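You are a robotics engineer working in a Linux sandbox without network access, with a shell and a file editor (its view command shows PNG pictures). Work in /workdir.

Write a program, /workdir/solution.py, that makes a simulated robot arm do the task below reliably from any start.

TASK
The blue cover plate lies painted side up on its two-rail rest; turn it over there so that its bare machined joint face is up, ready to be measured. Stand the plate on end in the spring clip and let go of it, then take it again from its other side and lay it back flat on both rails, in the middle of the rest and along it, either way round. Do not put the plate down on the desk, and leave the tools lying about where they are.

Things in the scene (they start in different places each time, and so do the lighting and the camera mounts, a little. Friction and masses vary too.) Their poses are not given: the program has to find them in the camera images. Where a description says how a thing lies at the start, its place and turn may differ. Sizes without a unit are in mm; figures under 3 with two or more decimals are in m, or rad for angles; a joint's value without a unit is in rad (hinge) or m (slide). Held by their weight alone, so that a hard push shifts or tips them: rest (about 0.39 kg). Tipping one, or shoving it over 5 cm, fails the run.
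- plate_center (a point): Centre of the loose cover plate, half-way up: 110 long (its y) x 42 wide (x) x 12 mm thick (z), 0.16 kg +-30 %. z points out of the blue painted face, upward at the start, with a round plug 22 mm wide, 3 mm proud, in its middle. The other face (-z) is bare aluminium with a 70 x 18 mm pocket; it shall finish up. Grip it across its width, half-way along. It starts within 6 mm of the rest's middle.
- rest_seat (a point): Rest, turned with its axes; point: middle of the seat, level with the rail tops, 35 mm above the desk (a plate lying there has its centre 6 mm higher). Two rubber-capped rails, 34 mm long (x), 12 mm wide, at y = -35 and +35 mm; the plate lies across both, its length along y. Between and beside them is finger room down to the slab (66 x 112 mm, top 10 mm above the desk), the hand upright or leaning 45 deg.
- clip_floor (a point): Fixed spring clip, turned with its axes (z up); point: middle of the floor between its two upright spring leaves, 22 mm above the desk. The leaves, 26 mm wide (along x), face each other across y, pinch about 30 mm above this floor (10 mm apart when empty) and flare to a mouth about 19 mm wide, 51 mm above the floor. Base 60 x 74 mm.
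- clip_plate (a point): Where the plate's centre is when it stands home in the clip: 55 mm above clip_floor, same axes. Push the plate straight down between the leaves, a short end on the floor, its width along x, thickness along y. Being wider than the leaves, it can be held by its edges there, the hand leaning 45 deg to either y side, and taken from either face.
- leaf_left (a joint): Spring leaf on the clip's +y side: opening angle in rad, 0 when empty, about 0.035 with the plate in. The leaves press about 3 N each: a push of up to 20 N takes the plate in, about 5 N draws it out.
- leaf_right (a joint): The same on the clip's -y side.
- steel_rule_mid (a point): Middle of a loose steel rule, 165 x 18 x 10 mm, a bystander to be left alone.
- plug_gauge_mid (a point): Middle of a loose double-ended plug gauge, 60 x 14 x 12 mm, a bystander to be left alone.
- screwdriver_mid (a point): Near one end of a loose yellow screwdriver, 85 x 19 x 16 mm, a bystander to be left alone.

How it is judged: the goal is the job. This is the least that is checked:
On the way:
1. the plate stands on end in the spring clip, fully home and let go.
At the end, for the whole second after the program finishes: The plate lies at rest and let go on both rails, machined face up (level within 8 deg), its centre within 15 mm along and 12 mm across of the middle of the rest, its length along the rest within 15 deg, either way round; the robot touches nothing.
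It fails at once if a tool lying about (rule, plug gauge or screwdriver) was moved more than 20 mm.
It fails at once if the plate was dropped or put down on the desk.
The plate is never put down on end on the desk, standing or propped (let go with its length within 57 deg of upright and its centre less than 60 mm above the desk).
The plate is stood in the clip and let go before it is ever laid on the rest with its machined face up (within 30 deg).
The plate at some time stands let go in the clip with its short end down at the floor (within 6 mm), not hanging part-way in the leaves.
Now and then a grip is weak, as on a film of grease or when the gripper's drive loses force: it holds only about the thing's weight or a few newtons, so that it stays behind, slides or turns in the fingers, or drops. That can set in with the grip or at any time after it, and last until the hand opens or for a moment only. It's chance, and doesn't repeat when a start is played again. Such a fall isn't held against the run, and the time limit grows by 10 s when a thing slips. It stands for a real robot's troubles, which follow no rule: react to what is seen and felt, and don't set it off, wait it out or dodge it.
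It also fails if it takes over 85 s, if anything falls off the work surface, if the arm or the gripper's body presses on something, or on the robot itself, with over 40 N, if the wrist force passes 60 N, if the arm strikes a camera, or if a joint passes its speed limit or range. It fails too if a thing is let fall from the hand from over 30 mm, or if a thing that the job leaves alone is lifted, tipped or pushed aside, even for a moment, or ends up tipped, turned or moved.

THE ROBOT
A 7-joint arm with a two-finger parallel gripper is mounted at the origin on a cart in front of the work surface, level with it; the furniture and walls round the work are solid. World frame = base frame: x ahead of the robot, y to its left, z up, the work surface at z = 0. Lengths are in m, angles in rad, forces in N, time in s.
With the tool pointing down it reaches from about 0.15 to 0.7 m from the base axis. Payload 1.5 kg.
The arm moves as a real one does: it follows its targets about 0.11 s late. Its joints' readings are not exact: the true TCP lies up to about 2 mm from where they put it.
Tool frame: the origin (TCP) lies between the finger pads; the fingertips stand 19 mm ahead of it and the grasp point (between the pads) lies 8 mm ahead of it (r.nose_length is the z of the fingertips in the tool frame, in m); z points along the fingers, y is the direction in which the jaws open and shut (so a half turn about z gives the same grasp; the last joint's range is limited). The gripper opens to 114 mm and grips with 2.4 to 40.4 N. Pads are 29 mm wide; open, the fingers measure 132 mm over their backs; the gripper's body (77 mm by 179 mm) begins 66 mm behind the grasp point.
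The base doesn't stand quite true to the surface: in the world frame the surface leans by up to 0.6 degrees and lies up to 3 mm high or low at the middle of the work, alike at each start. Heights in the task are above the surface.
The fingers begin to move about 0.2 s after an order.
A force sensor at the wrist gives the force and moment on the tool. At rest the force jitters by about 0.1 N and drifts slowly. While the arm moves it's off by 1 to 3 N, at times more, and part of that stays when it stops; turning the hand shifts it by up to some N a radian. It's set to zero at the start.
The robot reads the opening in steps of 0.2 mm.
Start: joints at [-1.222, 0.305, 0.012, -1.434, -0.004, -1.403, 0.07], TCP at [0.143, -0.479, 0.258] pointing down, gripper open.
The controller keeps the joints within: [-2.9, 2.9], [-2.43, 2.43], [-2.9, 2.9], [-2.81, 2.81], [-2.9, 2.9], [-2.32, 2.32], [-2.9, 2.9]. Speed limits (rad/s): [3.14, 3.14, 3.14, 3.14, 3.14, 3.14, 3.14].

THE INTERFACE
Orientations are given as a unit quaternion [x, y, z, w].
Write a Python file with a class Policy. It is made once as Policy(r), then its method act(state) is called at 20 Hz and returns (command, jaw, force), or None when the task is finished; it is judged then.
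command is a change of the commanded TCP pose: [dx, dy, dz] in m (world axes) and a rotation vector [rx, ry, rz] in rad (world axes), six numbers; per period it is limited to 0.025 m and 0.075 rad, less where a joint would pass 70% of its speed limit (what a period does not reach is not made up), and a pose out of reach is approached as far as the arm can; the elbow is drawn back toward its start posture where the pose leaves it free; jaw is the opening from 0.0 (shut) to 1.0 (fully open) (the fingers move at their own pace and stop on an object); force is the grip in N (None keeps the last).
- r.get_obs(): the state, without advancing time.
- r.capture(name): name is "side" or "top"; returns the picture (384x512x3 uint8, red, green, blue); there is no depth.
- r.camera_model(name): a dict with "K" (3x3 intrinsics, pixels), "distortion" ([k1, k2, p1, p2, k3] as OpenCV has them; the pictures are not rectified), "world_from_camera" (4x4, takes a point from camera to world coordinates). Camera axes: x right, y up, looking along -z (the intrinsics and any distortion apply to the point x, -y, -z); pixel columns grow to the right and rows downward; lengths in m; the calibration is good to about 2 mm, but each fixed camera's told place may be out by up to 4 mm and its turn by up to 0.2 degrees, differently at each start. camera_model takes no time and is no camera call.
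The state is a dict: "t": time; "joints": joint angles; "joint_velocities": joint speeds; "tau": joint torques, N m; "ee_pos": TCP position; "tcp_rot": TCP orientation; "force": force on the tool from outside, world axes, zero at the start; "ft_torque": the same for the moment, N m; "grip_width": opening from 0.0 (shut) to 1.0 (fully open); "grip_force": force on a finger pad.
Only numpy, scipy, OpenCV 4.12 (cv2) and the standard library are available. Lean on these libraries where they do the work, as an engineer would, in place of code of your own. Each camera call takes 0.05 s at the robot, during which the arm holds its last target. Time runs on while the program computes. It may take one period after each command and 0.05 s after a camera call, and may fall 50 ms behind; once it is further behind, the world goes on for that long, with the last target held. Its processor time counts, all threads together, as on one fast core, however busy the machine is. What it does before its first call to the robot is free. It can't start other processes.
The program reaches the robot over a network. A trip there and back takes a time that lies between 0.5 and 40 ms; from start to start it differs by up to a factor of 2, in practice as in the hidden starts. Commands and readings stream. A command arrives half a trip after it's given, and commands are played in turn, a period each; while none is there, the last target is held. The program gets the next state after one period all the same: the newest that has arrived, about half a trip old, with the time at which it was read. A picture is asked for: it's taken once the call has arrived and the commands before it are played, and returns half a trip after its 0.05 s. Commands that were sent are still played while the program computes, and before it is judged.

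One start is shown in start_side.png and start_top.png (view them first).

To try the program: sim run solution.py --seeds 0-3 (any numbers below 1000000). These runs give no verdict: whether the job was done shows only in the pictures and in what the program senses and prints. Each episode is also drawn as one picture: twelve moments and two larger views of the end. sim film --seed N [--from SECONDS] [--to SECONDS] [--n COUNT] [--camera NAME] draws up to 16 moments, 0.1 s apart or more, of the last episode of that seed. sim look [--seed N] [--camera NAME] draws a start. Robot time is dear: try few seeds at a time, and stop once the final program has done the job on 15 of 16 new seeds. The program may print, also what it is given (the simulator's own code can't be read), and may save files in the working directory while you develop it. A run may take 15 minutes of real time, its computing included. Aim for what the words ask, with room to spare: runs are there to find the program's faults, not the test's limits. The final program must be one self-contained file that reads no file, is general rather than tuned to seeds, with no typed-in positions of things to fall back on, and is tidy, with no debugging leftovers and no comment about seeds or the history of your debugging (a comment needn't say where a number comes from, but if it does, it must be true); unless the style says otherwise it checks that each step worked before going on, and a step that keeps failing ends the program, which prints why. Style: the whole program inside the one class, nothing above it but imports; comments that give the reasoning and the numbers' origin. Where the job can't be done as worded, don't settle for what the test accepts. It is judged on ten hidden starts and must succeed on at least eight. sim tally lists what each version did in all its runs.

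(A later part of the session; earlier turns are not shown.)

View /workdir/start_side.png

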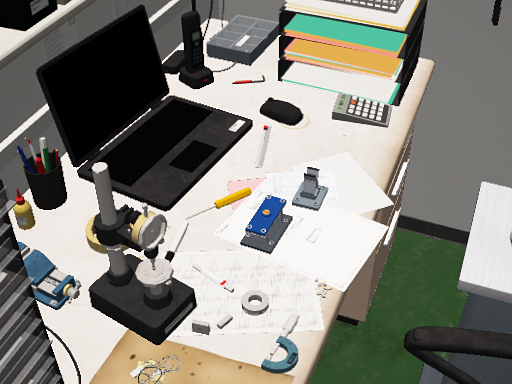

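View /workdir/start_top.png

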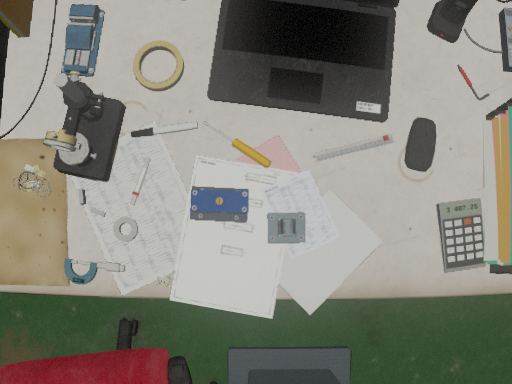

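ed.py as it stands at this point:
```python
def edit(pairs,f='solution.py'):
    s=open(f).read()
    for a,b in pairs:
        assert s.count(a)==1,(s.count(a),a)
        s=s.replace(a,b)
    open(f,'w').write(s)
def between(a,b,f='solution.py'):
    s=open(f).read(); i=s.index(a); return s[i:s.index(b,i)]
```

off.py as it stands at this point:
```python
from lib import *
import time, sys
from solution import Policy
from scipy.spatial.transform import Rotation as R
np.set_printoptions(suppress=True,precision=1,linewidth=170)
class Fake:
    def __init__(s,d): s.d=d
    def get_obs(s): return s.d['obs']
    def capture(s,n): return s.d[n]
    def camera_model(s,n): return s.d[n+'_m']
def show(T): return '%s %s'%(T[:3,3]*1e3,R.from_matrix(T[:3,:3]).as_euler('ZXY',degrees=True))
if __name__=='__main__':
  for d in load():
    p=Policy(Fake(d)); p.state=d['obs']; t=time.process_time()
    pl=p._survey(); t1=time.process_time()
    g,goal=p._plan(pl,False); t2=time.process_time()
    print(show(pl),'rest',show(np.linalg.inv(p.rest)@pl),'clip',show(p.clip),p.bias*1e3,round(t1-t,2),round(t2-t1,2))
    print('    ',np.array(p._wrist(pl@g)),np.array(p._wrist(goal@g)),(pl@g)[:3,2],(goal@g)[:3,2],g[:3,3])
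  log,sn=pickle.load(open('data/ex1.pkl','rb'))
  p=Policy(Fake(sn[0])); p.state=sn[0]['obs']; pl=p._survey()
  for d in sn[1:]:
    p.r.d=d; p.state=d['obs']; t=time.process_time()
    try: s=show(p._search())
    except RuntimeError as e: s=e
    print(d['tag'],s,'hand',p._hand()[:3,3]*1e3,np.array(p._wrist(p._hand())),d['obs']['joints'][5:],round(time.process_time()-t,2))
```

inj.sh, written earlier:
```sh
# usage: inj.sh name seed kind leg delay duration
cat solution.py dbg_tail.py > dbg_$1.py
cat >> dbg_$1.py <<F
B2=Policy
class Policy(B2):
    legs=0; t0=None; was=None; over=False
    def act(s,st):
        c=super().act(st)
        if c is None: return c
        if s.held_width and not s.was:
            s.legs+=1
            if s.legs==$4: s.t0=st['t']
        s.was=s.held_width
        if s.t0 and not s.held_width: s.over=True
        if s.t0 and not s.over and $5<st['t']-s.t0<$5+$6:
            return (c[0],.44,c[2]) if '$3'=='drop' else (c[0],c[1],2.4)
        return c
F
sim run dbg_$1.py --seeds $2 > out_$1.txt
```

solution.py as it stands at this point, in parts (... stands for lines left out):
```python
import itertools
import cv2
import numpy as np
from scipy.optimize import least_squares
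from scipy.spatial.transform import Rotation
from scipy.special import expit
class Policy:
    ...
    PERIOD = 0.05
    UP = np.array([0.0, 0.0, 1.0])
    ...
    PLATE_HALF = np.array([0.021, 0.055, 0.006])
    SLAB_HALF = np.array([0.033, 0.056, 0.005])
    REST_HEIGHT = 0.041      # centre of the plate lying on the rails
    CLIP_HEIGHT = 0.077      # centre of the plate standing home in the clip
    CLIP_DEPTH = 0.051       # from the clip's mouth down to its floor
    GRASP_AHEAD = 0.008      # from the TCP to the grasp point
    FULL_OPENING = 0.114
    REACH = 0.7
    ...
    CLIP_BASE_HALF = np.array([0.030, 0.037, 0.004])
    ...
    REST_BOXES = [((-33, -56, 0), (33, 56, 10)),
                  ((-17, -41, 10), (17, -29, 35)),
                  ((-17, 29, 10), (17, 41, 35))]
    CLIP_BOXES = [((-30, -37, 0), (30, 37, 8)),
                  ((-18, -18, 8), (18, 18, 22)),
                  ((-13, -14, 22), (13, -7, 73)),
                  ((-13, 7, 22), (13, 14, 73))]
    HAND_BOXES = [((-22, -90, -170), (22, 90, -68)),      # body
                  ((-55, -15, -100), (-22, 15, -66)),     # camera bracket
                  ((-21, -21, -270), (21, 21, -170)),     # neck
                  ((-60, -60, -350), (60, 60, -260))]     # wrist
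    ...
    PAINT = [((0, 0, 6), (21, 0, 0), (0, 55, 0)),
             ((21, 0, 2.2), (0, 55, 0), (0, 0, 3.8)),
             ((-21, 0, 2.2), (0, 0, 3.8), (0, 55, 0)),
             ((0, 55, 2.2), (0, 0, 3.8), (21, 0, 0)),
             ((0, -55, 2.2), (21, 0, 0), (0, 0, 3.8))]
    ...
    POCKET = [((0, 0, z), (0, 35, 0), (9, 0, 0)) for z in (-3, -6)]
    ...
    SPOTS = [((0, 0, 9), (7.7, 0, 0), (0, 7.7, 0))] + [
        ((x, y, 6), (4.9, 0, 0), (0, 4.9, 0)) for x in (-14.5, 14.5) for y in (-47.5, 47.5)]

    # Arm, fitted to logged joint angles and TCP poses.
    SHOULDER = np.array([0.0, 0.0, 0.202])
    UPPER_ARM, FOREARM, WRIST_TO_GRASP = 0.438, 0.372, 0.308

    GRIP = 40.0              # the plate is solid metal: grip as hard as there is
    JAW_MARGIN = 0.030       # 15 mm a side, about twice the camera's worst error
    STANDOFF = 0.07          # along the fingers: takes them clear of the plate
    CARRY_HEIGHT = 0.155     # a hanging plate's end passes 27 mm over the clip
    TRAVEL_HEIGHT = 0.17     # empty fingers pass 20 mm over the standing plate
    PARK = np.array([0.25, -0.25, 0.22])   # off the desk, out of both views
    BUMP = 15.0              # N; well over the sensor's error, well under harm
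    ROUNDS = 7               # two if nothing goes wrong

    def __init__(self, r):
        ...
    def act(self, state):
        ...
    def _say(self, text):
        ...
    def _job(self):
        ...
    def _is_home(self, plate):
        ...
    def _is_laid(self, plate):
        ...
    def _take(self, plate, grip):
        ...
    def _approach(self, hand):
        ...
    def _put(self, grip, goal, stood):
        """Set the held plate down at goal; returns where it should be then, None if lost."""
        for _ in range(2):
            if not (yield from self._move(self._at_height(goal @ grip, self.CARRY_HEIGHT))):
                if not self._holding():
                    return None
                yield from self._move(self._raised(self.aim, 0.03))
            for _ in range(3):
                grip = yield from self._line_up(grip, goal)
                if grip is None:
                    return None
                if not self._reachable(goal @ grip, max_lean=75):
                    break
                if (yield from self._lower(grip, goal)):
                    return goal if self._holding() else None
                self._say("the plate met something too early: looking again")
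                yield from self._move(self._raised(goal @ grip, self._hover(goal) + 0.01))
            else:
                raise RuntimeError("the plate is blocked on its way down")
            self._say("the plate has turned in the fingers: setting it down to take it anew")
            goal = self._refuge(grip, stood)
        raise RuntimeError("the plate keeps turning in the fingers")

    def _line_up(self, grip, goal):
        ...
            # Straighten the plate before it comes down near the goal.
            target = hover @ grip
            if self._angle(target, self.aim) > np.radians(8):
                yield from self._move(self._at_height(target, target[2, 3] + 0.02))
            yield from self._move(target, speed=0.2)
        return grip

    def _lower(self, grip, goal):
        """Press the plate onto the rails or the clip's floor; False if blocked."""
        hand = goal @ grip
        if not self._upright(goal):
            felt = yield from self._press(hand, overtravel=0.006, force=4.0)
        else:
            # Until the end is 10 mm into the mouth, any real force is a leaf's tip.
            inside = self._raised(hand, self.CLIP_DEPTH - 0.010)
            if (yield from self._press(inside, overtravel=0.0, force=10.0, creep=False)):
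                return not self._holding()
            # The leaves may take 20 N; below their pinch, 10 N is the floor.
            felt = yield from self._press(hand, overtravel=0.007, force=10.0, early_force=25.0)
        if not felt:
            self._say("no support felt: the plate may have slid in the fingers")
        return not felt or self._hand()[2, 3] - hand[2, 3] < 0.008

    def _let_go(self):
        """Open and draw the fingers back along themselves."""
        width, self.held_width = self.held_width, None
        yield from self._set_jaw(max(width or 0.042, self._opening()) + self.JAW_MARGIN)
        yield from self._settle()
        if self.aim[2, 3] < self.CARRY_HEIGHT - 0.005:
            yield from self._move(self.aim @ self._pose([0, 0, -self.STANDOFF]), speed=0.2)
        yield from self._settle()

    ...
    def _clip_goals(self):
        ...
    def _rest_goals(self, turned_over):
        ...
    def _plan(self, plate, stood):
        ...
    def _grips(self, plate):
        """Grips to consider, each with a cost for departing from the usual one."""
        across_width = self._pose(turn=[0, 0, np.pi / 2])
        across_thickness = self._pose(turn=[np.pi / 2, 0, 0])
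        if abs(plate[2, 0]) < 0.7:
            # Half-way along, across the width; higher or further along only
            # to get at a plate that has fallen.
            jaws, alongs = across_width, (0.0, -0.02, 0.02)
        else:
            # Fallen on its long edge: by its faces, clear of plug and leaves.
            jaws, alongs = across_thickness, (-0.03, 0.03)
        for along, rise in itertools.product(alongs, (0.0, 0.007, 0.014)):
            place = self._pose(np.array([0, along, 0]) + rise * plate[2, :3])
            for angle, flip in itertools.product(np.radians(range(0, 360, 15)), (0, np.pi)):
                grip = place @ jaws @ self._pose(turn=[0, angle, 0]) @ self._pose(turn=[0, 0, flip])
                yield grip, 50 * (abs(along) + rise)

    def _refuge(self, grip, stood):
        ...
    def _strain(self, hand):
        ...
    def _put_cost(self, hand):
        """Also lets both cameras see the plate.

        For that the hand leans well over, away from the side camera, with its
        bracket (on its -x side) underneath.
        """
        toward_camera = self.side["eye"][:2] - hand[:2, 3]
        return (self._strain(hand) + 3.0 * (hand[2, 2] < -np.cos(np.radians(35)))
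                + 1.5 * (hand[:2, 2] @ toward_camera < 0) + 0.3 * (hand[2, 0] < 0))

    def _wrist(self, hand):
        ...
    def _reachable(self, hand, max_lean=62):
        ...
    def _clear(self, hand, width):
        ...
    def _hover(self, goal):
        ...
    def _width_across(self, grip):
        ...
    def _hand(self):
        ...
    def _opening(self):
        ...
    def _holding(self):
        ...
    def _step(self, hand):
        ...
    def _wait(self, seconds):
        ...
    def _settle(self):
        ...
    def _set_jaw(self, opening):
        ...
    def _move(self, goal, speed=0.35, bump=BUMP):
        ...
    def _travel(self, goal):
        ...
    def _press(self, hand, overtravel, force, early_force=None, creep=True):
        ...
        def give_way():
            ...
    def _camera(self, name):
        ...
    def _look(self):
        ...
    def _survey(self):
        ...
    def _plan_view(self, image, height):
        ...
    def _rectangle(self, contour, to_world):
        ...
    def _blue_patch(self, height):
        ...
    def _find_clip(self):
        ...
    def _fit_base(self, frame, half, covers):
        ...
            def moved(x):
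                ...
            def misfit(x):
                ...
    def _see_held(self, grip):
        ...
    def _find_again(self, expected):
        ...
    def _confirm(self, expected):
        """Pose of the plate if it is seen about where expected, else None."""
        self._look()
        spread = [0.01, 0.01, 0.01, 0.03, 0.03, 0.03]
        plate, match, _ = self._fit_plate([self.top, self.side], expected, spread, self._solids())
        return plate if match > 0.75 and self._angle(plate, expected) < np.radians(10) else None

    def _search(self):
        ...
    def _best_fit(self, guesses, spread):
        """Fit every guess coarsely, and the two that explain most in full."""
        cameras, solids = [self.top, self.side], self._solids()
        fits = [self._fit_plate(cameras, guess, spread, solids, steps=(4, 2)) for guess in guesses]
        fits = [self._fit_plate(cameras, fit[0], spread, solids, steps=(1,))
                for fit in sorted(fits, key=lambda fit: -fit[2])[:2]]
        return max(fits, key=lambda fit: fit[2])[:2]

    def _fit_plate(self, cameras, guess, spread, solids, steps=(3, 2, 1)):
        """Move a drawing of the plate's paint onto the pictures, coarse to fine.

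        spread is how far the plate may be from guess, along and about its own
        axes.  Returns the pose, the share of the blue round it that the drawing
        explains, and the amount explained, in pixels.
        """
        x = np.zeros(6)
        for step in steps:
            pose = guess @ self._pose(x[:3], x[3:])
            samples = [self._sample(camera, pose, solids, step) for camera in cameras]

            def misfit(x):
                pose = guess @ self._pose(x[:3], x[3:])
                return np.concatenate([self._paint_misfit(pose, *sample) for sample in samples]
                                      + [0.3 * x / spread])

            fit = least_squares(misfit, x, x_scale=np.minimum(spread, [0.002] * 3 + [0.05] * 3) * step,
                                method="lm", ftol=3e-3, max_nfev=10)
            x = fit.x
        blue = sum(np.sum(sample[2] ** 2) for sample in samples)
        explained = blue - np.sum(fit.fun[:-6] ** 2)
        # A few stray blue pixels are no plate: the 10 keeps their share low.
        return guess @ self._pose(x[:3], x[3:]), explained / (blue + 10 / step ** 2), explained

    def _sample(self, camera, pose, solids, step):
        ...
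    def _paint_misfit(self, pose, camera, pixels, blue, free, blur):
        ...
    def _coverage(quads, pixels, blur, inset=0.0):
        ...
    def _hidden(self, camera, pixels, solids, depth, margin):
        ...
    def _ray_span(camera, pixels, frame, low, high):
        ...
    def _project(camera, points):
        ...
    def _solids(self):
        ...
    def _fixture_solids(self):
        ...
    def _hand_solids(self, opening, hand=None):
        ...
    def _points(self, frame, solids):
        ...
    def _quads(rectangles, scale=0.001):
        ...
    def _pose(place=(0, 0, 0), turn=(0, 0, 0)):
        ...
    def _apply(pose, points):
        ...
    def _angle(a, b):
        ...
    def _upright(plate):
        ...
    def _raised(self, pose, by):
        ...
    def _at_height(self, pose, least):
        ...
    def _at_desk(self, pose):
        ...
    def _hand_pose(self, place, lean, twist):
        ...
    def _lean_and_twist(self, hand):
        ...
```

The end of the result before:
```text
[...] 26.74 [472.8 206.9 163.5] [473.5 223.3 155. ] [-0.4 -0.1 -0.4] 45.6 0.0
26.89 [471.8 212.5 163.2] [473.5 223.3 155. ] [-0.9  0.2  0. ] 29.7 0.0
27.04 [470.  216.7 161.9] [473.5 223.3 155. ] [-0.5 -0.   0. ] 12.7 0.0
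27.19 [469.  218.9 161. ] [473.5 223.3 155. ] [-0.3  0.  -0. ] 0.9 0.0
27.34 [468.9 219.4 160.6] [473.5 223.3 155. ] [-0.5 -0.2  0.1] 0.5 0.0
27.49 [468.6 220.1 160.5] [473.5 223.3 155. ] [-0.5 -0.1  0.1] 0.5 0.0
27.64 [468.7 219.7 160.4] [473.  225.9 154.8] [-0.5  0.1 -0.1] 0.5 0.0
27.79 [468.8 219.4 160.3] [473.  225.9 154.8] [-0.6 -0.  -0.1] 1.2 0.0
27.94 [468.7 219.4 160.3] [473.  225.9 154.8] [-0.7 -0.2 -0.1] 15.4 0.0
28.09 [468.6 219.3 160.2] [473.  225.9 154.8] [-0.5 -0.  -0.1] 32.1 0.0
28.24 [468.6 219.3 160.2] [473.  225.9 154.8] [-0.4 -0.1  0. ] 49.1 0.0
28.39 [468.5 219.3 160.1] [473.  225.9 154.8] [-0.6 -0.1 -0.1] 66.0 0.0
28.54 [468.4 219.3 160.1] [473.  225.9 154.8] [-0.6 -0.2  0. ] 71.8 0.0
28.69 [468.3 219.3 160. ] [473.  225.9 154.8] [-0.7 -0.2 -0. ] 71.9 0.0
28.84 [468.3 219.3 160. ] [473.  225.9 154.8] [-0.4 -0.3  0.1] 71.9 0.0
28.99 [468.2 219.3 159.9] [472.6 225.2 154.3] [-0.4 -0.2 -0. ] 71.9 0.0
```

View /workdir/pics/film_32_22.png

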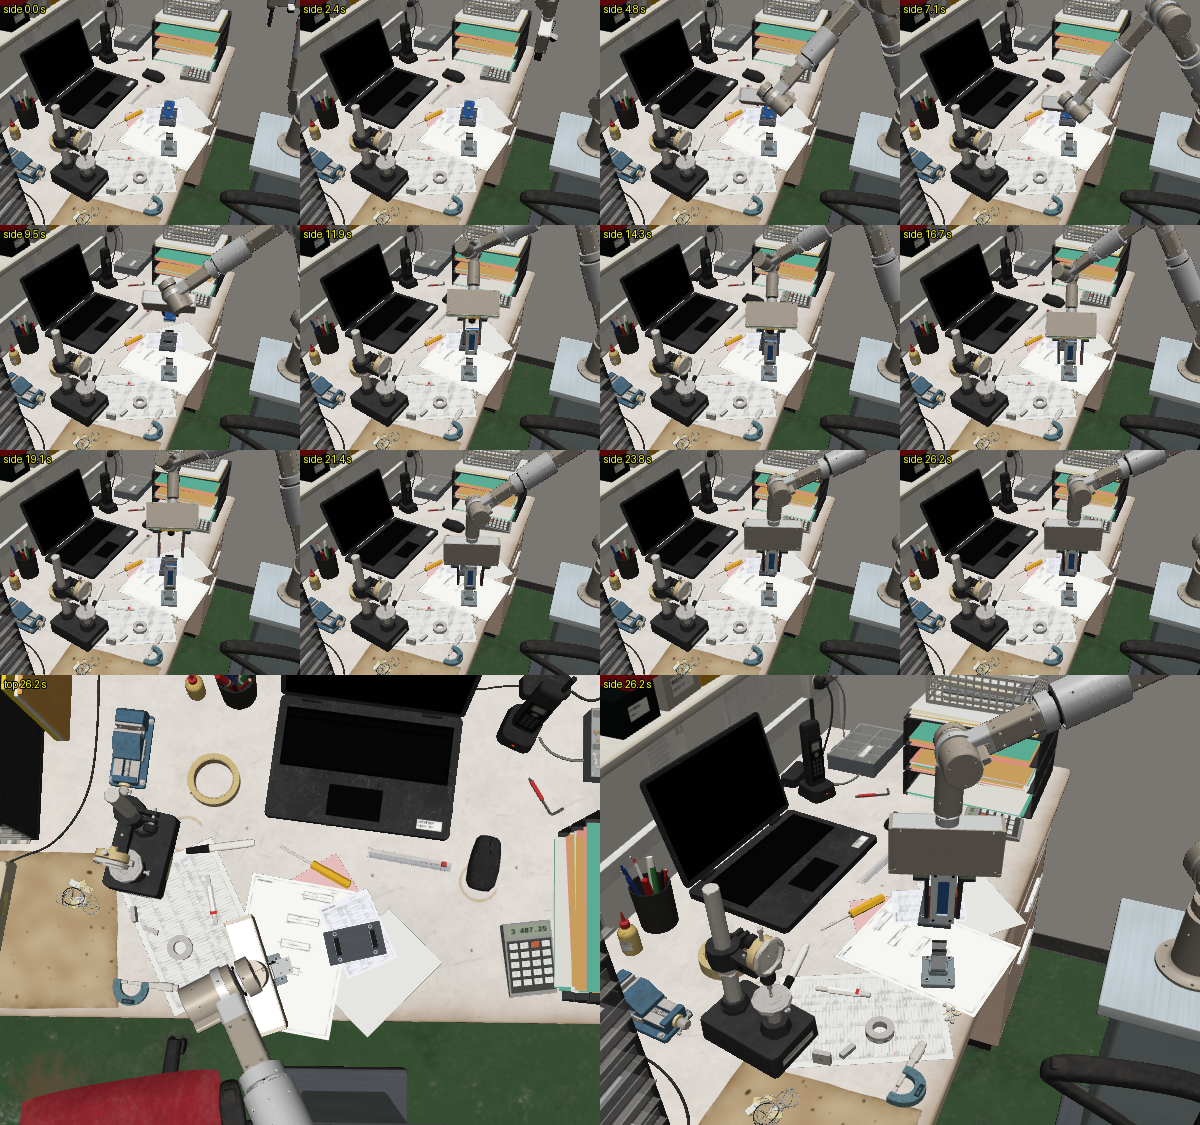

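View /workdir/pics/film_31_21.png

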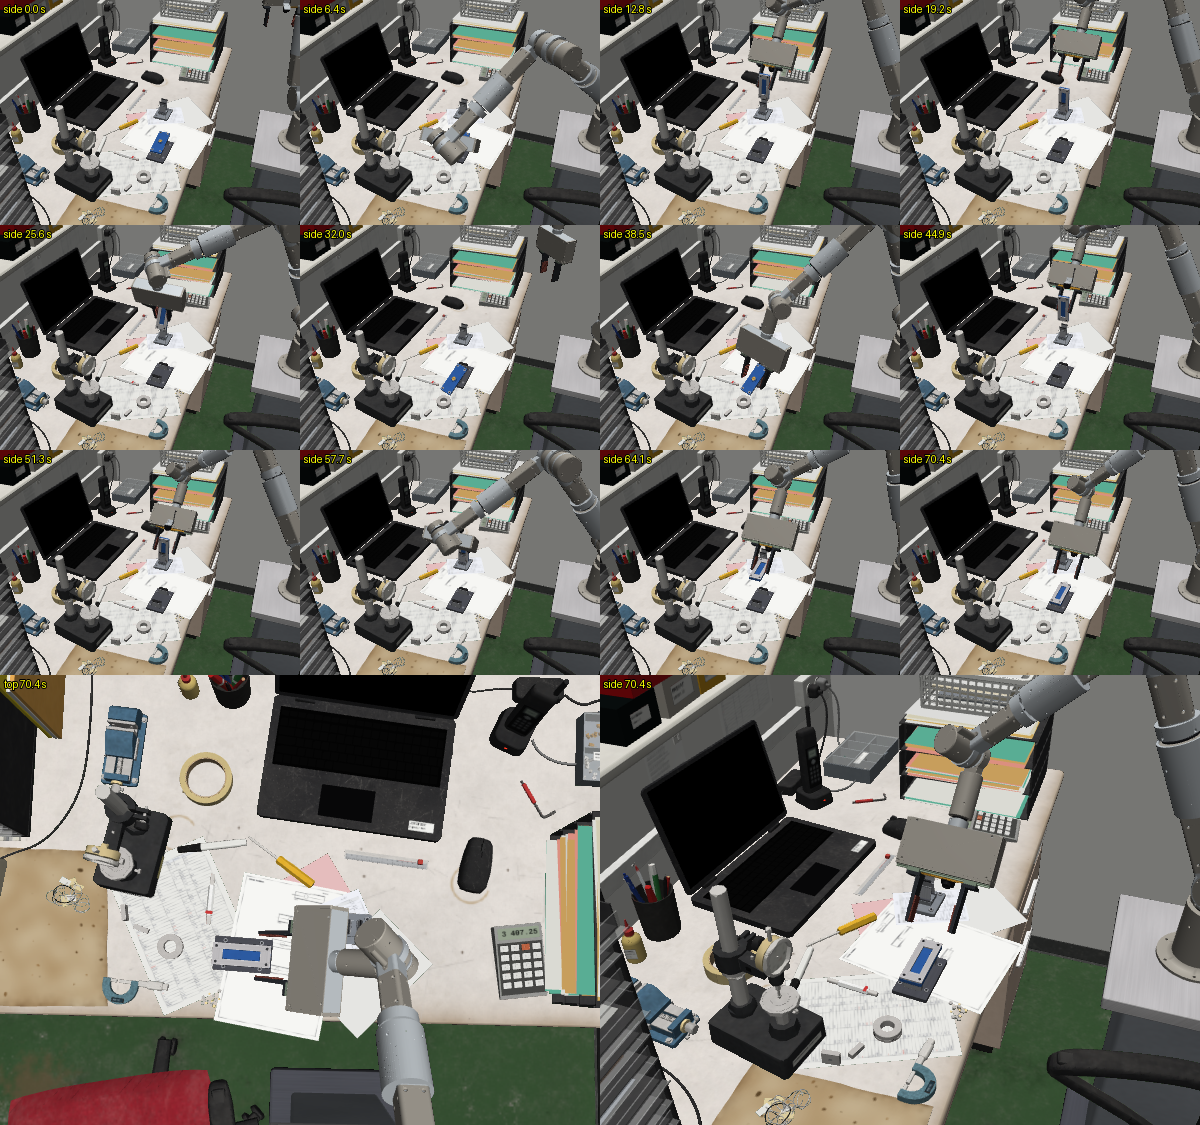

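```bash
cd /workdir; python3 - <<'E'
from ed import *
edit([
("STANDOFF = 0.07          # along the fingers: takes them clear of the plate",
 "STANDOFF = 0.045         # along the fingers; more takes the wrist toward the clutter"),
("3.0 * (hand[2, 2] < -np.cos","10.0 * (hand[2, 2] < -np.cos"),
("match > 0.75 and","match > 0.82 and"),
('''                yield grip, 50 * (abs(along) + rise)
''','''                # The plate's corners must stay ahead of the body, 66 mm back.
                if np.abs(grip[:3, 2]) @ self.PLATE_HALF + grip[:3, 2] @ grip[:3, 3] < 0.052:
                    yield grip, 50 * (abs(along) + rise)
'''),
('''                if (yield from self._lower(grip, goal)):
                    return goal if self._holding() else None
''','''                gap = yield from self._lower(grip, goal)
                if gap is None:
                    self._say("no support felt: the plate has slid in the fingers")
                    return None
                if gap < 0.008:
                    return goal
'''),
("returns where it should be then, None if lost.","returns where it should be then, None if unknown."),
(between("    def _lower","    def _let_go"),'''    def _lower(self, grip, goal):
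        """Press the plate down; how far above goal it met support, None if nowhere."""
        hand = goal @ grip
        if self._upright(goal):
            # Until the end is 10 mm into the mouth, any real force is a leaf's tip.
            inside = self._raised(hand, self.CLIP_DEPTH - 0.010)
            felt = yield from self._press(inside, overtravel=0.0, force=10.0, creep=False)
            if not felt:
                # The leaves may take 20 N; below their pinch, 10 N is the floor.
                felt = yield from self._press(hand, overtravel=0.007, force=10.0, early_force=25.0)
        else:
            felt = yield from self._press(hand, overtravel=0.006, force=4.0)
        return self._hand()[2, 3] - hand[2, 3] if felt else None

'''),
])
E
sh inj.sh a 22 weak 1 4 20; sh inj.sh b 23 drop 2 2.2 0.3; sh inj.sh c 24 drop 1 2.2 0.3;  sh inj.sh d 25 drop 2 1.3 0.3; grep -hv "press False" out_[abcd].txt
```

```text
seed 22: ran (49.99 s, 1.42 s of it while the program computed)
  peaks (forces smoothed over 0.04 s; joint_speed as a share of its limit): {'wrist_N': 11.24, 'joint_speed': 0.52}
  printed:
    rest [494.   16.7] clip [433.7 189.2] bias [ 0.7 -2.5  0. ]
     11.5 s:   held clip [-2.4  1.6 82.2] X[0.1 0.2] Y[-0.2 -0.1 57.3] Zz -0.00 m0.90 grip[-0.  -4.2  1.9] -45.2 bias[-1.6 -3.3  0. ]
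     12.3 s:   held clip [ 0.5 -1.  61. ] X[-0.1  0.1] Y[-0.1 -0.  57.3] Zz -0.00 m0.90 grip[-0.  -4.1  1.3] -45.1 bias[-1.3 -3.2  0. ]
     15.0 s: no support felt: the plate has slid in the fingers
     16.9 s: moving aside to look for the plate
     20.0 s:   free clip [ 0.6  0.1 33.4] X[-0.2 -0.2] Y[ 0.2  0.5 57.3] Zz 0.01 m0.78 rest[494.   16.8]
     26.6 s:   held clip [-0.6  1.  79.5] X[0.1 0.4] Y[-0.4  0.1 57.3] Zz 0.00 m0.90 grip[-0.  -0.7 -0.1] -44.9 bias[-1.7 -3.3  0. ]
     27.4 s:   held clip [ 0.9 -2.1 60. ] X[-0.2  0.1] Y[-0.1  0.  57.3] Zz 0.00 m0.91 grip[-0.  -0.3 -1.2] -44.8 bias[-1.3 -3.1 -0. ]
     28.2 s:   held clip [-0.6  1.6 60.4] X[ 0.2 -0.1] Y[ 0.1 -0.1 57.3] Zz -0.00 m0.91 grip[-0.  -0.6 -0.5] -44.9 bias[-1.4 -3.2 -0. ]
     28.8 s:   held clip [-0.7  0.1 61. ] X[ 0. -0.] Y[ 0.   0.  57.3] Zz 0.00 m0.91 grip[-0.  -0.5 -0.5] -44.9 bias[-1.4 -3.2 -0. ]
     31.9 s:   press True off[-0.1  0.4  1.2] Fmax[ 1.7  4.6 12.6]
     34.0 s:   free clip [-1.4  0.1  1.3] X[ 0.1 -0.2] Y[ 0.2 -0.6 57.3] Zz -0.01 m0.91 rest[494.   16.8]
     34.0 s: the plate stands home in the clip, let go
     43.5 s:   held rest [ -0.    0.2 115.3] X[-0.2 -0.2] Y[ -0.2 -57.3  -0.4] Zz -1.00 m0.97 grip[-0.   0.6  2.5] -44.7 bias[-2.1 -3.4  0. ]
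     44.8 s:   held rest [ 0.5  1.1 17.2] X[0.1 0.3] Y[  0.1 -57.3   0.1] Zz -1.00 m0.97 grip[-0.   1.4  3. ] -44.7 bias[-1.9 -3.3  0. ]
     46.6 s:   press True off[0.  0.1 0.7] Fmax[0.4 2.3 7.4]
     48.6 s:   free rest [-0.5  0.7  0.4] X[0.3 0.7] Y[  0.3 -57.3  -0.4] Zz -1.00 m0.97 rest[494.   16.7]
     48.6 s: the plate lies on the rest, machined face up
    saved 17 low grip [(11.8, 2), (12.1, 2), (12.6, 2), (12.9, 2), (13.2, 2), (13.5, 2), (13.8, 2), (14.1, 2), (14.4, 2), (14.7, 2)] q7max 2.31
seed 22 drawn, picture: /workdir/pics/film_33_22.png
1 run
seed 23: ran (46.94 s, 1.17 s of it while the program computed)
  peaks (forces smoothed over 0.04 s; joint_speed as a share of its limit): {'wrist_N': 11.83, 'joint_speed': 0.48}
  printed:
    rest [534.  225.1] clip [515.1  43.9] bias [ 1.6 -2.8  0. ]
     11.6 s:   held clip [ 0.2  1.4 78.4] X[0.2 0.5] Y[-0.5  1.  57.3] Zz 0.02 m0.93 grip[-0.  -1.9  1.4] -44.0 bias[ 1.9 -2.8  0. ]
     12.7 s:   held clip [-0.1  0.2 60.7] X[0.2 0.3] Y[-0.3 -0.3 57.3] Zz -0.01 m0.94 grip[-0.  -2.   1.5] -44.3 bias[ 1.9 -2.8  0. ]
     16.3 s:   press True off[ 0.2  0.1 -1.4] Fmax[ 0.8  3.  13.2]
     18.3 s:   free clip [ 0.2 -0.1 -1.3] X[1.2 1. ] Y[-0.9 -0.3 57.3] Zz -0.01 m0.91 rest[534.  224.6]
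     18.3 s: the plate stands home in the clip, let go
     28.6 s: moving aside to look for the plate
     31.9 s:   free rest [  6.8 -11.6   0.6] X[-2.1 -0.1] Y[-2.1 57.3  0.9] Zz -1.00 m0.97 rest[534.3 224.4]
     40.1 s:   held rest [ -0.1  -1.9 114.2] X[0. 0.] Y[ 0.  57.3  0. ] Zz -1.00 m0.96 grip[-0.   0.2  0.2] 44.9 bias[ 1.1 -2.8  0. ]
     41.4 s:   held rest [ 0.2  0.2 15.4] X[-0.1 -0.1] Y[-0.1 57.3  0. ] Zz -1.00 m0.97 grip[-0.   0.1  0.5] 44.9 bias[ 1.1 -2.8  0. ]
     43.3 s:   press True off[-0.1  0.   1. ] Fmax[1.8 2.4 8.9]
     45.5 s:   free rest [-1.  -1.9  0.6] X[-0.8  0. ] Y[-0.8 57.3  1. ] Zz -1.00 m0.97 rest[534.  224.6]
     45.5 s: the plate lies on the rest, machined face up
    saved 18 low grip [(26.1, 16), (26.4, 0), (26.7, 0)] q7max 2.16
seed 23 drawn, picture: /workdir/pics/film_34_23.png
1 run
seed 24: ran (52.71 s, 1.62 s of it while the program computed)
  peaks (forces smoothed over 0.04 s; joint_speed as a share of its limit): {'wrist_N': 10.65, 'joint_speed': 0.57}
  printed:
    rest [504.2 -25.8] clip [456.6 207.7] bias [-0.2  1.8 -0. ]
     10.7 s: the plate has slipped out of the fingers
     12.3 s: moving aside to look for the plate
     16.0 s:   free clip [ -14.5 -101.7  -70.8] X[28.2  4.3] Y[-27.1  50.5   0.1] Zz 1.00 m0.97 rest[504.3 -26. ]
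     22.5 s:   press True off[ 0.1  0.3 -2. ] Fmax[2.4 3.3 8.7]
     28.1 s:   held clip [ 0.1  4.2 77.3] X[ 1.6 -0.1] Y[ 0.1 -0.2 57.3] Zz -0.00 m0.89 grip[-0.5  1.2 17.3] -30.2 bias[-1.6  1.9 -0. ]
     28.9 s:   held clip [ 0.3 -1.  60.3] X[ 1.1 -0. ] Y[ 0.  -0.2 57.3] Zz -0.00 m0.89 grip[-0.8  1.9 16.5] -30.4 bias[-1.3  1.9 -0. ]
     29.8 s:   held clip [-1.   2.5 61.8] X[0.8 0.1] Y[-0.1 -0.3 57.3] Zz -0.00 m0.90 grip[-1.1  1.1 18.2] -30.7 bias[-1.8  1.9 -0. ]
     30.5 s:   held clip [ 0.6 -1.9 60.5] X[0.5 0.1] Y[-0.1  0.2 57.3] Zz 0.00 m0.91 grip[-1.2  1.6 17.1] -30.5 bias[-1.5  1.9 -0. ]
     34.3 s:   press True off[ 0.1 -0.5 -1. ] Fmax[ 3.2  3.  12.2]
     36.3 s:   free clip [ 0.7 -0.1 -0.6] X[0.3 0.2] Y[-0.2 -1.5 57.3] Zz -0.03 m0.90 rest[504.4 -25.6]
     36.3 s: the plate stands home in the clip, let go
     46.1 s:   held rest [  0.7   1.2 114.3] X[ 0.2 -0.1] Y[  0.2 -57.3  -0.1] Zz -1.00 m0.96 grip[-0.   2.5  0.8] -45.0 bias[-1.5  1.9 -0. ]
     47.4 s:   held rest [ 0.4  1.2 16.1] X[0.3 0.2] Y[  0.3 -57.3  -0. ] Zz -1.00 m0.95 grip[-0.   2.2  0.8] -45.0 bias[-1.5  1.9 -0. ]
     49.2 s:   press True off[0.1 0.3 1. ] Fmax[0.9 2.4 7.8]
     51.3 s:   free rest [-0.6 -1.   0.8] X[0.1 0.4] Y[  0.1 -57.3  -0.5] Zz -1.00 m0.95 rest[504.2 -26. ]
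     51.3 s: the plate lies on the rest, machined face up
    saved 19 low grip [(10.2, 0), (10.5, 0)] q7max 2.47
seed 24 drawn, picture: /workdir/pics/film_35_24.png
1 run
seed 25: ran (65.13 s, 1.85 s of it while the program computed)
  peaks (forces smoothed over 0.04 s; joint_speed as a share of its limit): {'wrist_N': 10.39, 'joint_speed': 0.52}
  printed:
    rest [453.8 121.4] clip [503.9 -62.1] bias [-0.4 -3.   0. ]
     11.2 s:   held clip [-2.3  2.3 80.4] X[-0.  -0.3] Y[ 0.3  0.7 57.3] Zz 0.01 m0.89 grip[-0.  -1.6  4.3] -44.3 bias[-4.2 -4.2  0. ]
     12.2 s:   held clip [-0.9 -0.4 59.7] X[ 0.1 -0.3] Y[ 0.3 -0.2 57.3] Zz -0.00 m0.90 grip[-0.  -1.2  3.3] -44.3 bias[-4.4 -4.2  0. ]
     13.0 s:   held clip [ 0.1  0.5 61.1] X[ 0.1 -0.2] Y[ 0.2  0.2 57.3] Zz 0.00 m0.89 grip[-0.  -1.   3.5] -44.1 bias[-4.4 -4.3  0. ]
     16.5 s:   press True off[ 0.  -0.  -0.8] Fmax[ 1.7  2.8 11.7]
     18.8 s:   free clip [ 0.5 -0.2 -0.8] X[-0.2 -1. ] Y[ 1.   0.4 57.3] Zz 0.01 m0.90 rest[453.9 121.1]
     18.8 s: the plate stands home in the clip, let go
     26.1 s: the plate has slipped out of the fingers
     27.8 s: moving aside to look for the plate
     30.6 s:   free clip [ 26.5  95.2 -65.5] X[ 8.4 -1.3] Y[-8.2 56.3  6.5] Zz 0.99 m0.97 rest[452.7 124. ]
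     37.2 s:   press True off[-0.4 -0.1 -3. ] Fmax[3.5 1.6 7.6]
     42.6 s:   held clip [ 1.1  2.  76.7] X[-0.2 -0.4] Y[ 0.4  1.  57.3] Zz 0.02 m0.89 grip[0.  1.7 9.7] -44.1 bias[-4.  -4.1  0. ]
     43.8 s:   held clip [-0.7  0.7 60.6] X[-0.1 -0.3] Y[ 0.3  0.  57.3] Zz 0.00 m0.90 grip[0.  1.4 9.9] -44.0 bias[-4.3 -4.2  0. ]
     44.4 s:   held clip [-0.3  0.3 60.8] X[-0.1 -0.1] Y[ 0.1  0.1 57.3] Zz 0.00 m0.90 grip[ 0.   1.6 10. ] -43.9 bias[-4.4 -4.3  0. ]
     47.7 s:   press True off[ 0.2 -0.  -0.7] Fmax[ 1.9  2.8 11.5]
     49.9 s:   free clip [ 0.8 -0.8 -1.2] X[ 0.  -0.9] Y[ 0.9 -0.3 57.3] Zz -0.00 m0.89 rest[452.6 124.2]
     49.9 s: the plate stands home in the clip, let go
     58.5 s:   held rest [  0.6   4.7 114.6] X[0.1 0.3] Y[  0.1 -57.2  -2.4] Zz -1.00 m0.97 grip[-0.   2.8  0.5] -42.6 bias[-4.  -4.2  0. ]
     60.0 s:   held rest [ 0.4  0.6 14.8] X[0.  0.1] Y[  0.  -57.3   0.2] Zz -1.00 m0.97 grip[-0.   2.6  0.4] -42.9 bias[-3.7 -4.2  0. ]
     61.7 s:   press True off[-0.  -0.1  1. ] Fmax[0.7 2.1 7.6]
     63.7 s:   free rest [-0.6 -0.8  0.9] X[-0.4  1.4] Y[ -0.3 -57.3  -0.8] Zz -1.00 m0.97 rest[452.6 124.1]
     63.7 s: the plate lies on the rest, machined face up
    saved 20 low grip [(25.6, 3), (25.9, 0)] q7max 2.32
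seed 25 drawn, picture: /workdir/pics/film_36_25.png
1 run
```

```bash
cd /workdir; cat > st.py <<'E'
from off import *
from multiprocessing import Pool
def job(f):
    rng=np.random.default_rng(int(f[-7:-4])); out=[]
    log,sn=pickle.load(open(f,'rb'))
    p=Policy(Fake(sn[0])); p.state=sn[0]['obs']; p._survey()
    H=[d for d in sn if d.get('tag')=='held']
    for d in (H[0],H[-1]):
        p.r.d=d; p.state=d['obs']; p.bias=d['bias']; g0=np.linalg.inv(d['pose'])@p._hand()
        ref=p._see_held(g0); 
        for k in range(4):
            p.bias=d['bias']; a=rng.uniform(-1,1)*(15,15,60,60)[k]; s=rng.uniform(-30,30); b=rng.uniform(-8,8)
            g=p._pose([0,s/1e3,b/1e3])@g0@p._pose(turn=[0,np.radians(a),0])
            t=time.process_time()
            try: o=p._see_held(g); e=(np.linalg.norm(o[:3,3]-ref[:3,3])*1e3,np.degrees(p._angle(o,ref)))
            except RuntimeError: e=(99,99)
            m=p._fit_plate([p.top,p.side],o,[.02]*3+[.01]*3,p._solids(),steps=(1,))[1]
            out.append(('held',f,p._upright(ref),round(a),round(s),round(e[0],1),round(e[1],1),round(m,2),round(time.process_time()-t,1)))
    for d in [d for d in sn if d.get('tag')=='free']:
        p.r.d=d; p.state=d['obs']; p.bias=d['bias']; ref=d['pose']
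        try: o=p._search(); e=(np.linalg.norm(o[:3,3]-ref[:3,3])*1e3,np.degrees(np.arccos(min(1,o[:3,2]@ref[:3,2]))))
        except RuntimeError: e=(99,99)
        m=p._fit_plate([p.top,p.side],o,[.02]*3+[.01]*3,p._solids(),steps=(1,))[1]
        out.append(('free',f,p._upright(ref),0,0,round(e[0],1),round(e[1],1),round(m,2),0))
    return out
if __name__=='__main__':
    O=sum(Pool(4).map(job,sorted(glob.glob('runs/*.pkl'))[2:]),[])
    bad=[o for o in O if o[5]>2.5 or o[6]>(2 if o[0]=='held' else 5) or o[7]<.85]
    print(len(O),len(bad),'max t',max(o[8] for o in O))
    for o in bad: print(*o)
E
OMP_NUM_THREADS=1 OPENBLAS_NUM_THREADS=1 python3 -W ignore st.py
```

```text
198 27 max t 1.1
held runs/r002.pkl True -37 -27 7.4 2.9 0.76 0.7
held runs/r006.pkl True 1 -9 0.6 0.6 0.82 0.1
held runs/r006.pkl True -4 29 0.0 0.0 0.82 0.7
held runs/r006.pkl True 21 -10 0.1 0.1 0.82 0.8
held runs/r006.pkl True -45 -27 0.1 0.1 0.82 0.7
free runs/r006.pkl True 0 0 5.8 6.0 0.86 0
held runs/r007.pkl False -41 7 8.3 11.0 0.92 0.2
held runs/r009.pkl True 11 -13 7.2 3.2 0.81 0.1
held runs/r009.pkl True 8 13 7.2 3.2 0.81 0.1
free runs/r009.pkl True 0 0 3.3 3.4 0.88 0
held runs/r010.pkl True 14 -18 5.8 10.5 0.86 0.1
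free runs/r010.pkl True 0 0 4.4 4.5 0.89 0
held runs/r011.pkl True -14 -21 15.7 2.7 0.84 0.1
held runs/r011.pkl True -52 -22 15.7 2.7 0.84 0.1
free runs/r011.pkl True 0 0 3.2 3.4 0.93 0
held runs/r013.pkl False 33 29 6.2 17.5 0.89 0.2
held runs/r014.pkl True 10 -8 7.0 4.0 0.88 0.1
held runs/r014.pkl True 11 8 7.0 4.0 0.88 0.1
held runs/r014.pkl True 31 13 7.1 4.0 0.88 0.2
held runs/r015.pkl True 26 -9 5.3 8.2 0.86 0.1
free runs/r015.pkl True 0 0 3.2 3.3 0.91 0
free runs/r016.pkl True 0 0 28.0 0.4 0.91 0
held runs/r017.pkl True 10 -20 8.0 1.4 0.83 0.1
held runs/r017.pkl True -4 -17 8.0 1.4 0.83 0.9
held runs/r019.pkl True 34 2 7.3 3.3 0.82 0.2
free runs/r020.pkl True 0 0 6.5 6.7 0.9 0
free runs/r020.pkl True 0 0 6.7 6.9 0.9 0
```

```bash
cd /workdir; cp solution.py keep.py; export OMP_NUM_THREADS=1 OPENBLAS_NUM_THREADS=1; sed -i 's/ftol=3e-3, max_nfev=10/ftol=5e-4, max_nfev=25/; s/steps=(3, 2, 1))/steps=(3, 2, 1, 1))/; s/solids, steps=(1,))/solids, steps=(1, 1))/' solution.py; python3 -W ignore st.py
```

```text
198 26 max t 1.8
held runs/r002.pkl True -37 -27 7.2 3.5 0.76 1.3
held runs/r006.pkl True 1 -9 0.0 0.0 0.82 0.2
held runs/r006.pkl True -4 29 0.0 0.0 0.82 0.2
held runs/r006.pkl True 21 -10 0.0 0.0 0.82 1.5
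held runs/r006.pkl True -45 -27 0.0 0.0 0.82 1.0
free runs/r006.pkl True 0 0 5.8 6.0 0.86 0
held runs/r009.pkl True 11 -13 7.1 3.3 0.81 0.1
held runs/r009.pkl True 8 13 7.1 3.3 0.81 0.1
held runs/r009.pkl True 43 25 7.1 3.4 0.81 0.2
free runs/r009.pkl True 0 0 3.3 3.3 0.88 0
held runs/r010.pkl True 14 -18 5.9 10.6 0.86 0.1
held runs/r010.pkl True 23 21 5.9 10.6 0.86 0.2
held runs/r011.pkl True -14 -21 15.8 2.8 0.84 0.2
held runs/r011.pkl True -52 -22 15.8 2.8 0.84 0.1
free runs/r011.pkl True 0 0 3.2 3.4 0.93 0
held runs/r014.pkl True 10 -8 7.0 4.0 0.88 0.1
held runs/r014.pkl True 11 8 7.0 4.0 0.88 0.1
held runs/r014.pkl True 31 13 7.0 4.0 0.88 0.2
held runs/r015.pkl True 26 -9 5.4 8.5 0.86 0.2
held runs/r016.pkl True 36 -19 8.0 1.4 0.82 0.3
free runs/r016.pkl True 0 0 28.0 0.4 0.91 0
held runs/r017.pkl True 10 -20 8.0 1.4 0.83 0.2
held runs/r019.pkl True 34 2 7.2 3.6 0.82 0.2
held runs/r019.pkl True 50 26 7.2 3.7 0.82 0.3
free runs/r020.pkl True 0 0 6.5 6.7 0.9 0
free runs/r020.pkl True 0 0 6.7 7.0 0.9 0
```

```bash
cd /workdir; cp keep.py solution.py; cat > st2.py <<'E'
from off import *
rows=[]
for f,tag,i in(('r006','held',0),('r014','held',0),('r006','free',0),('r020','free',0),('r010','held',0)):
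    log,sn=pickle.load(open(f'runs/{f}.pkl','rb'))
    p=Policy(Fake(sn[0])); p.state=sn[0]['obs']; p._survey()
    d=[d for d in sn if d.get('tag')==tag][i]; p.r.d=d; p.state=d['obs']; p.bias=d['bias']; p._look()
    seen=[]
    for a in(-8,-4,0,4,8):
      for s in(-8,0,8):
        g=d['pose']@p._pose([0,s/1e3,0],[np.radians(a),0,0])
        o,m,e=p._fit_plate([p.top,p.side],g,[.02,.02,.02,.2,.005,.005],p._solids(),steps=(2,1))
        L=np.linalg.inv(d['pose'])@o; seen.append((round(e,1),round(m,2),*np.round(L[1:3,3]*1e3).tolist(),round(L[2,1]*57.3)))
    print(f,tag,[tuple(map(float,s)) for s in sorted(set(seen))[::-1]])
    row=[]
    for c in (p.top,p.side):
        u,v=p._project(c,d['pose'][:3,3]).astype(int)
        s=p._sample(c,d['pose'],p._solids(),1); res=p._paint_misfit(d['pose'],*s)
        im=cv2.remap(d[c['name']],*c['maps'],cv2.INTER_LINEAR)[...,::-1]
        e=np.zeros((384,512,3),np.uint8)+100; e[s[1][:,1],s[1][:,0]]=np.clip(np.stack([200-res*300,200-abs(res)*300,200+res*300],1)*(0.4+.6*s[3][:,None]),0,255)
        for a in(im,e): row.append(cv2.resize(a[v-36:v+36,u-36:u+36],None,fx=5,fy=5,interpolation=cv2.INTER_NEAREST))
    rows.append(np.hstack(row))
cv2.imwrite('pics/o.png',np.vstack(rows))
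E
python3 -W ignore st2.py
```

View /workdir/pics/o.png

```text
r006 held [(84.2, 0.82, 0.0, -0.0, 0.0), (82.6, 0.8, 0.0, 6.0, -6.0), (-9.8, -0.26, -7.0, 1.0, -9.0)]
r014 held [(323.5, 0.91, 0.0, -0.0, 0.0), (323.3, 0.92, -0.0, 0.0, 0.0), (322.4, 0.91, 0.0, -0.0, 0.0), (308.6, 0.88, 6.0, -4.0, -4.0)]
r006 free [(94.3, 0.87, 0.0, -1.0, 1.0), (94.2, 0.87, 0.0, -1.0, 1.0), (94.2, 0.86, 0.0, -0.0, 0.0), (94.1, 0.86, -0.0, 0.0, 0.0), (92.6, 0.86, 0.0, 6.0, -6.0)]
r020 free [(121.2, 0.9, -0.0, 1.0, -1.0), (121.1, 0.9, -0.0, 1.0, -1.0), (121.1, 0.9, -0.0, 0.0, 0.0), (120.5, 0.9, -0.0, 0.0, 0.0), (120.1, 0.9, 0.0, -1.0, 1.0), (120.0, 0.9, -0.0, 2.0, -2.0), (120.0, 0.9, -0.0, 1.0, -1.0), (120.0, 0.9, -0.0, 1.0, -2.0), (119.7, 0.9, 0.0, 6.0, -6.0)]
r010 held [(161.9, 0.92, -0.0, -0.0, 0.0), (147.9, 0.86, 5.0, 2.0, -10.0)]
```

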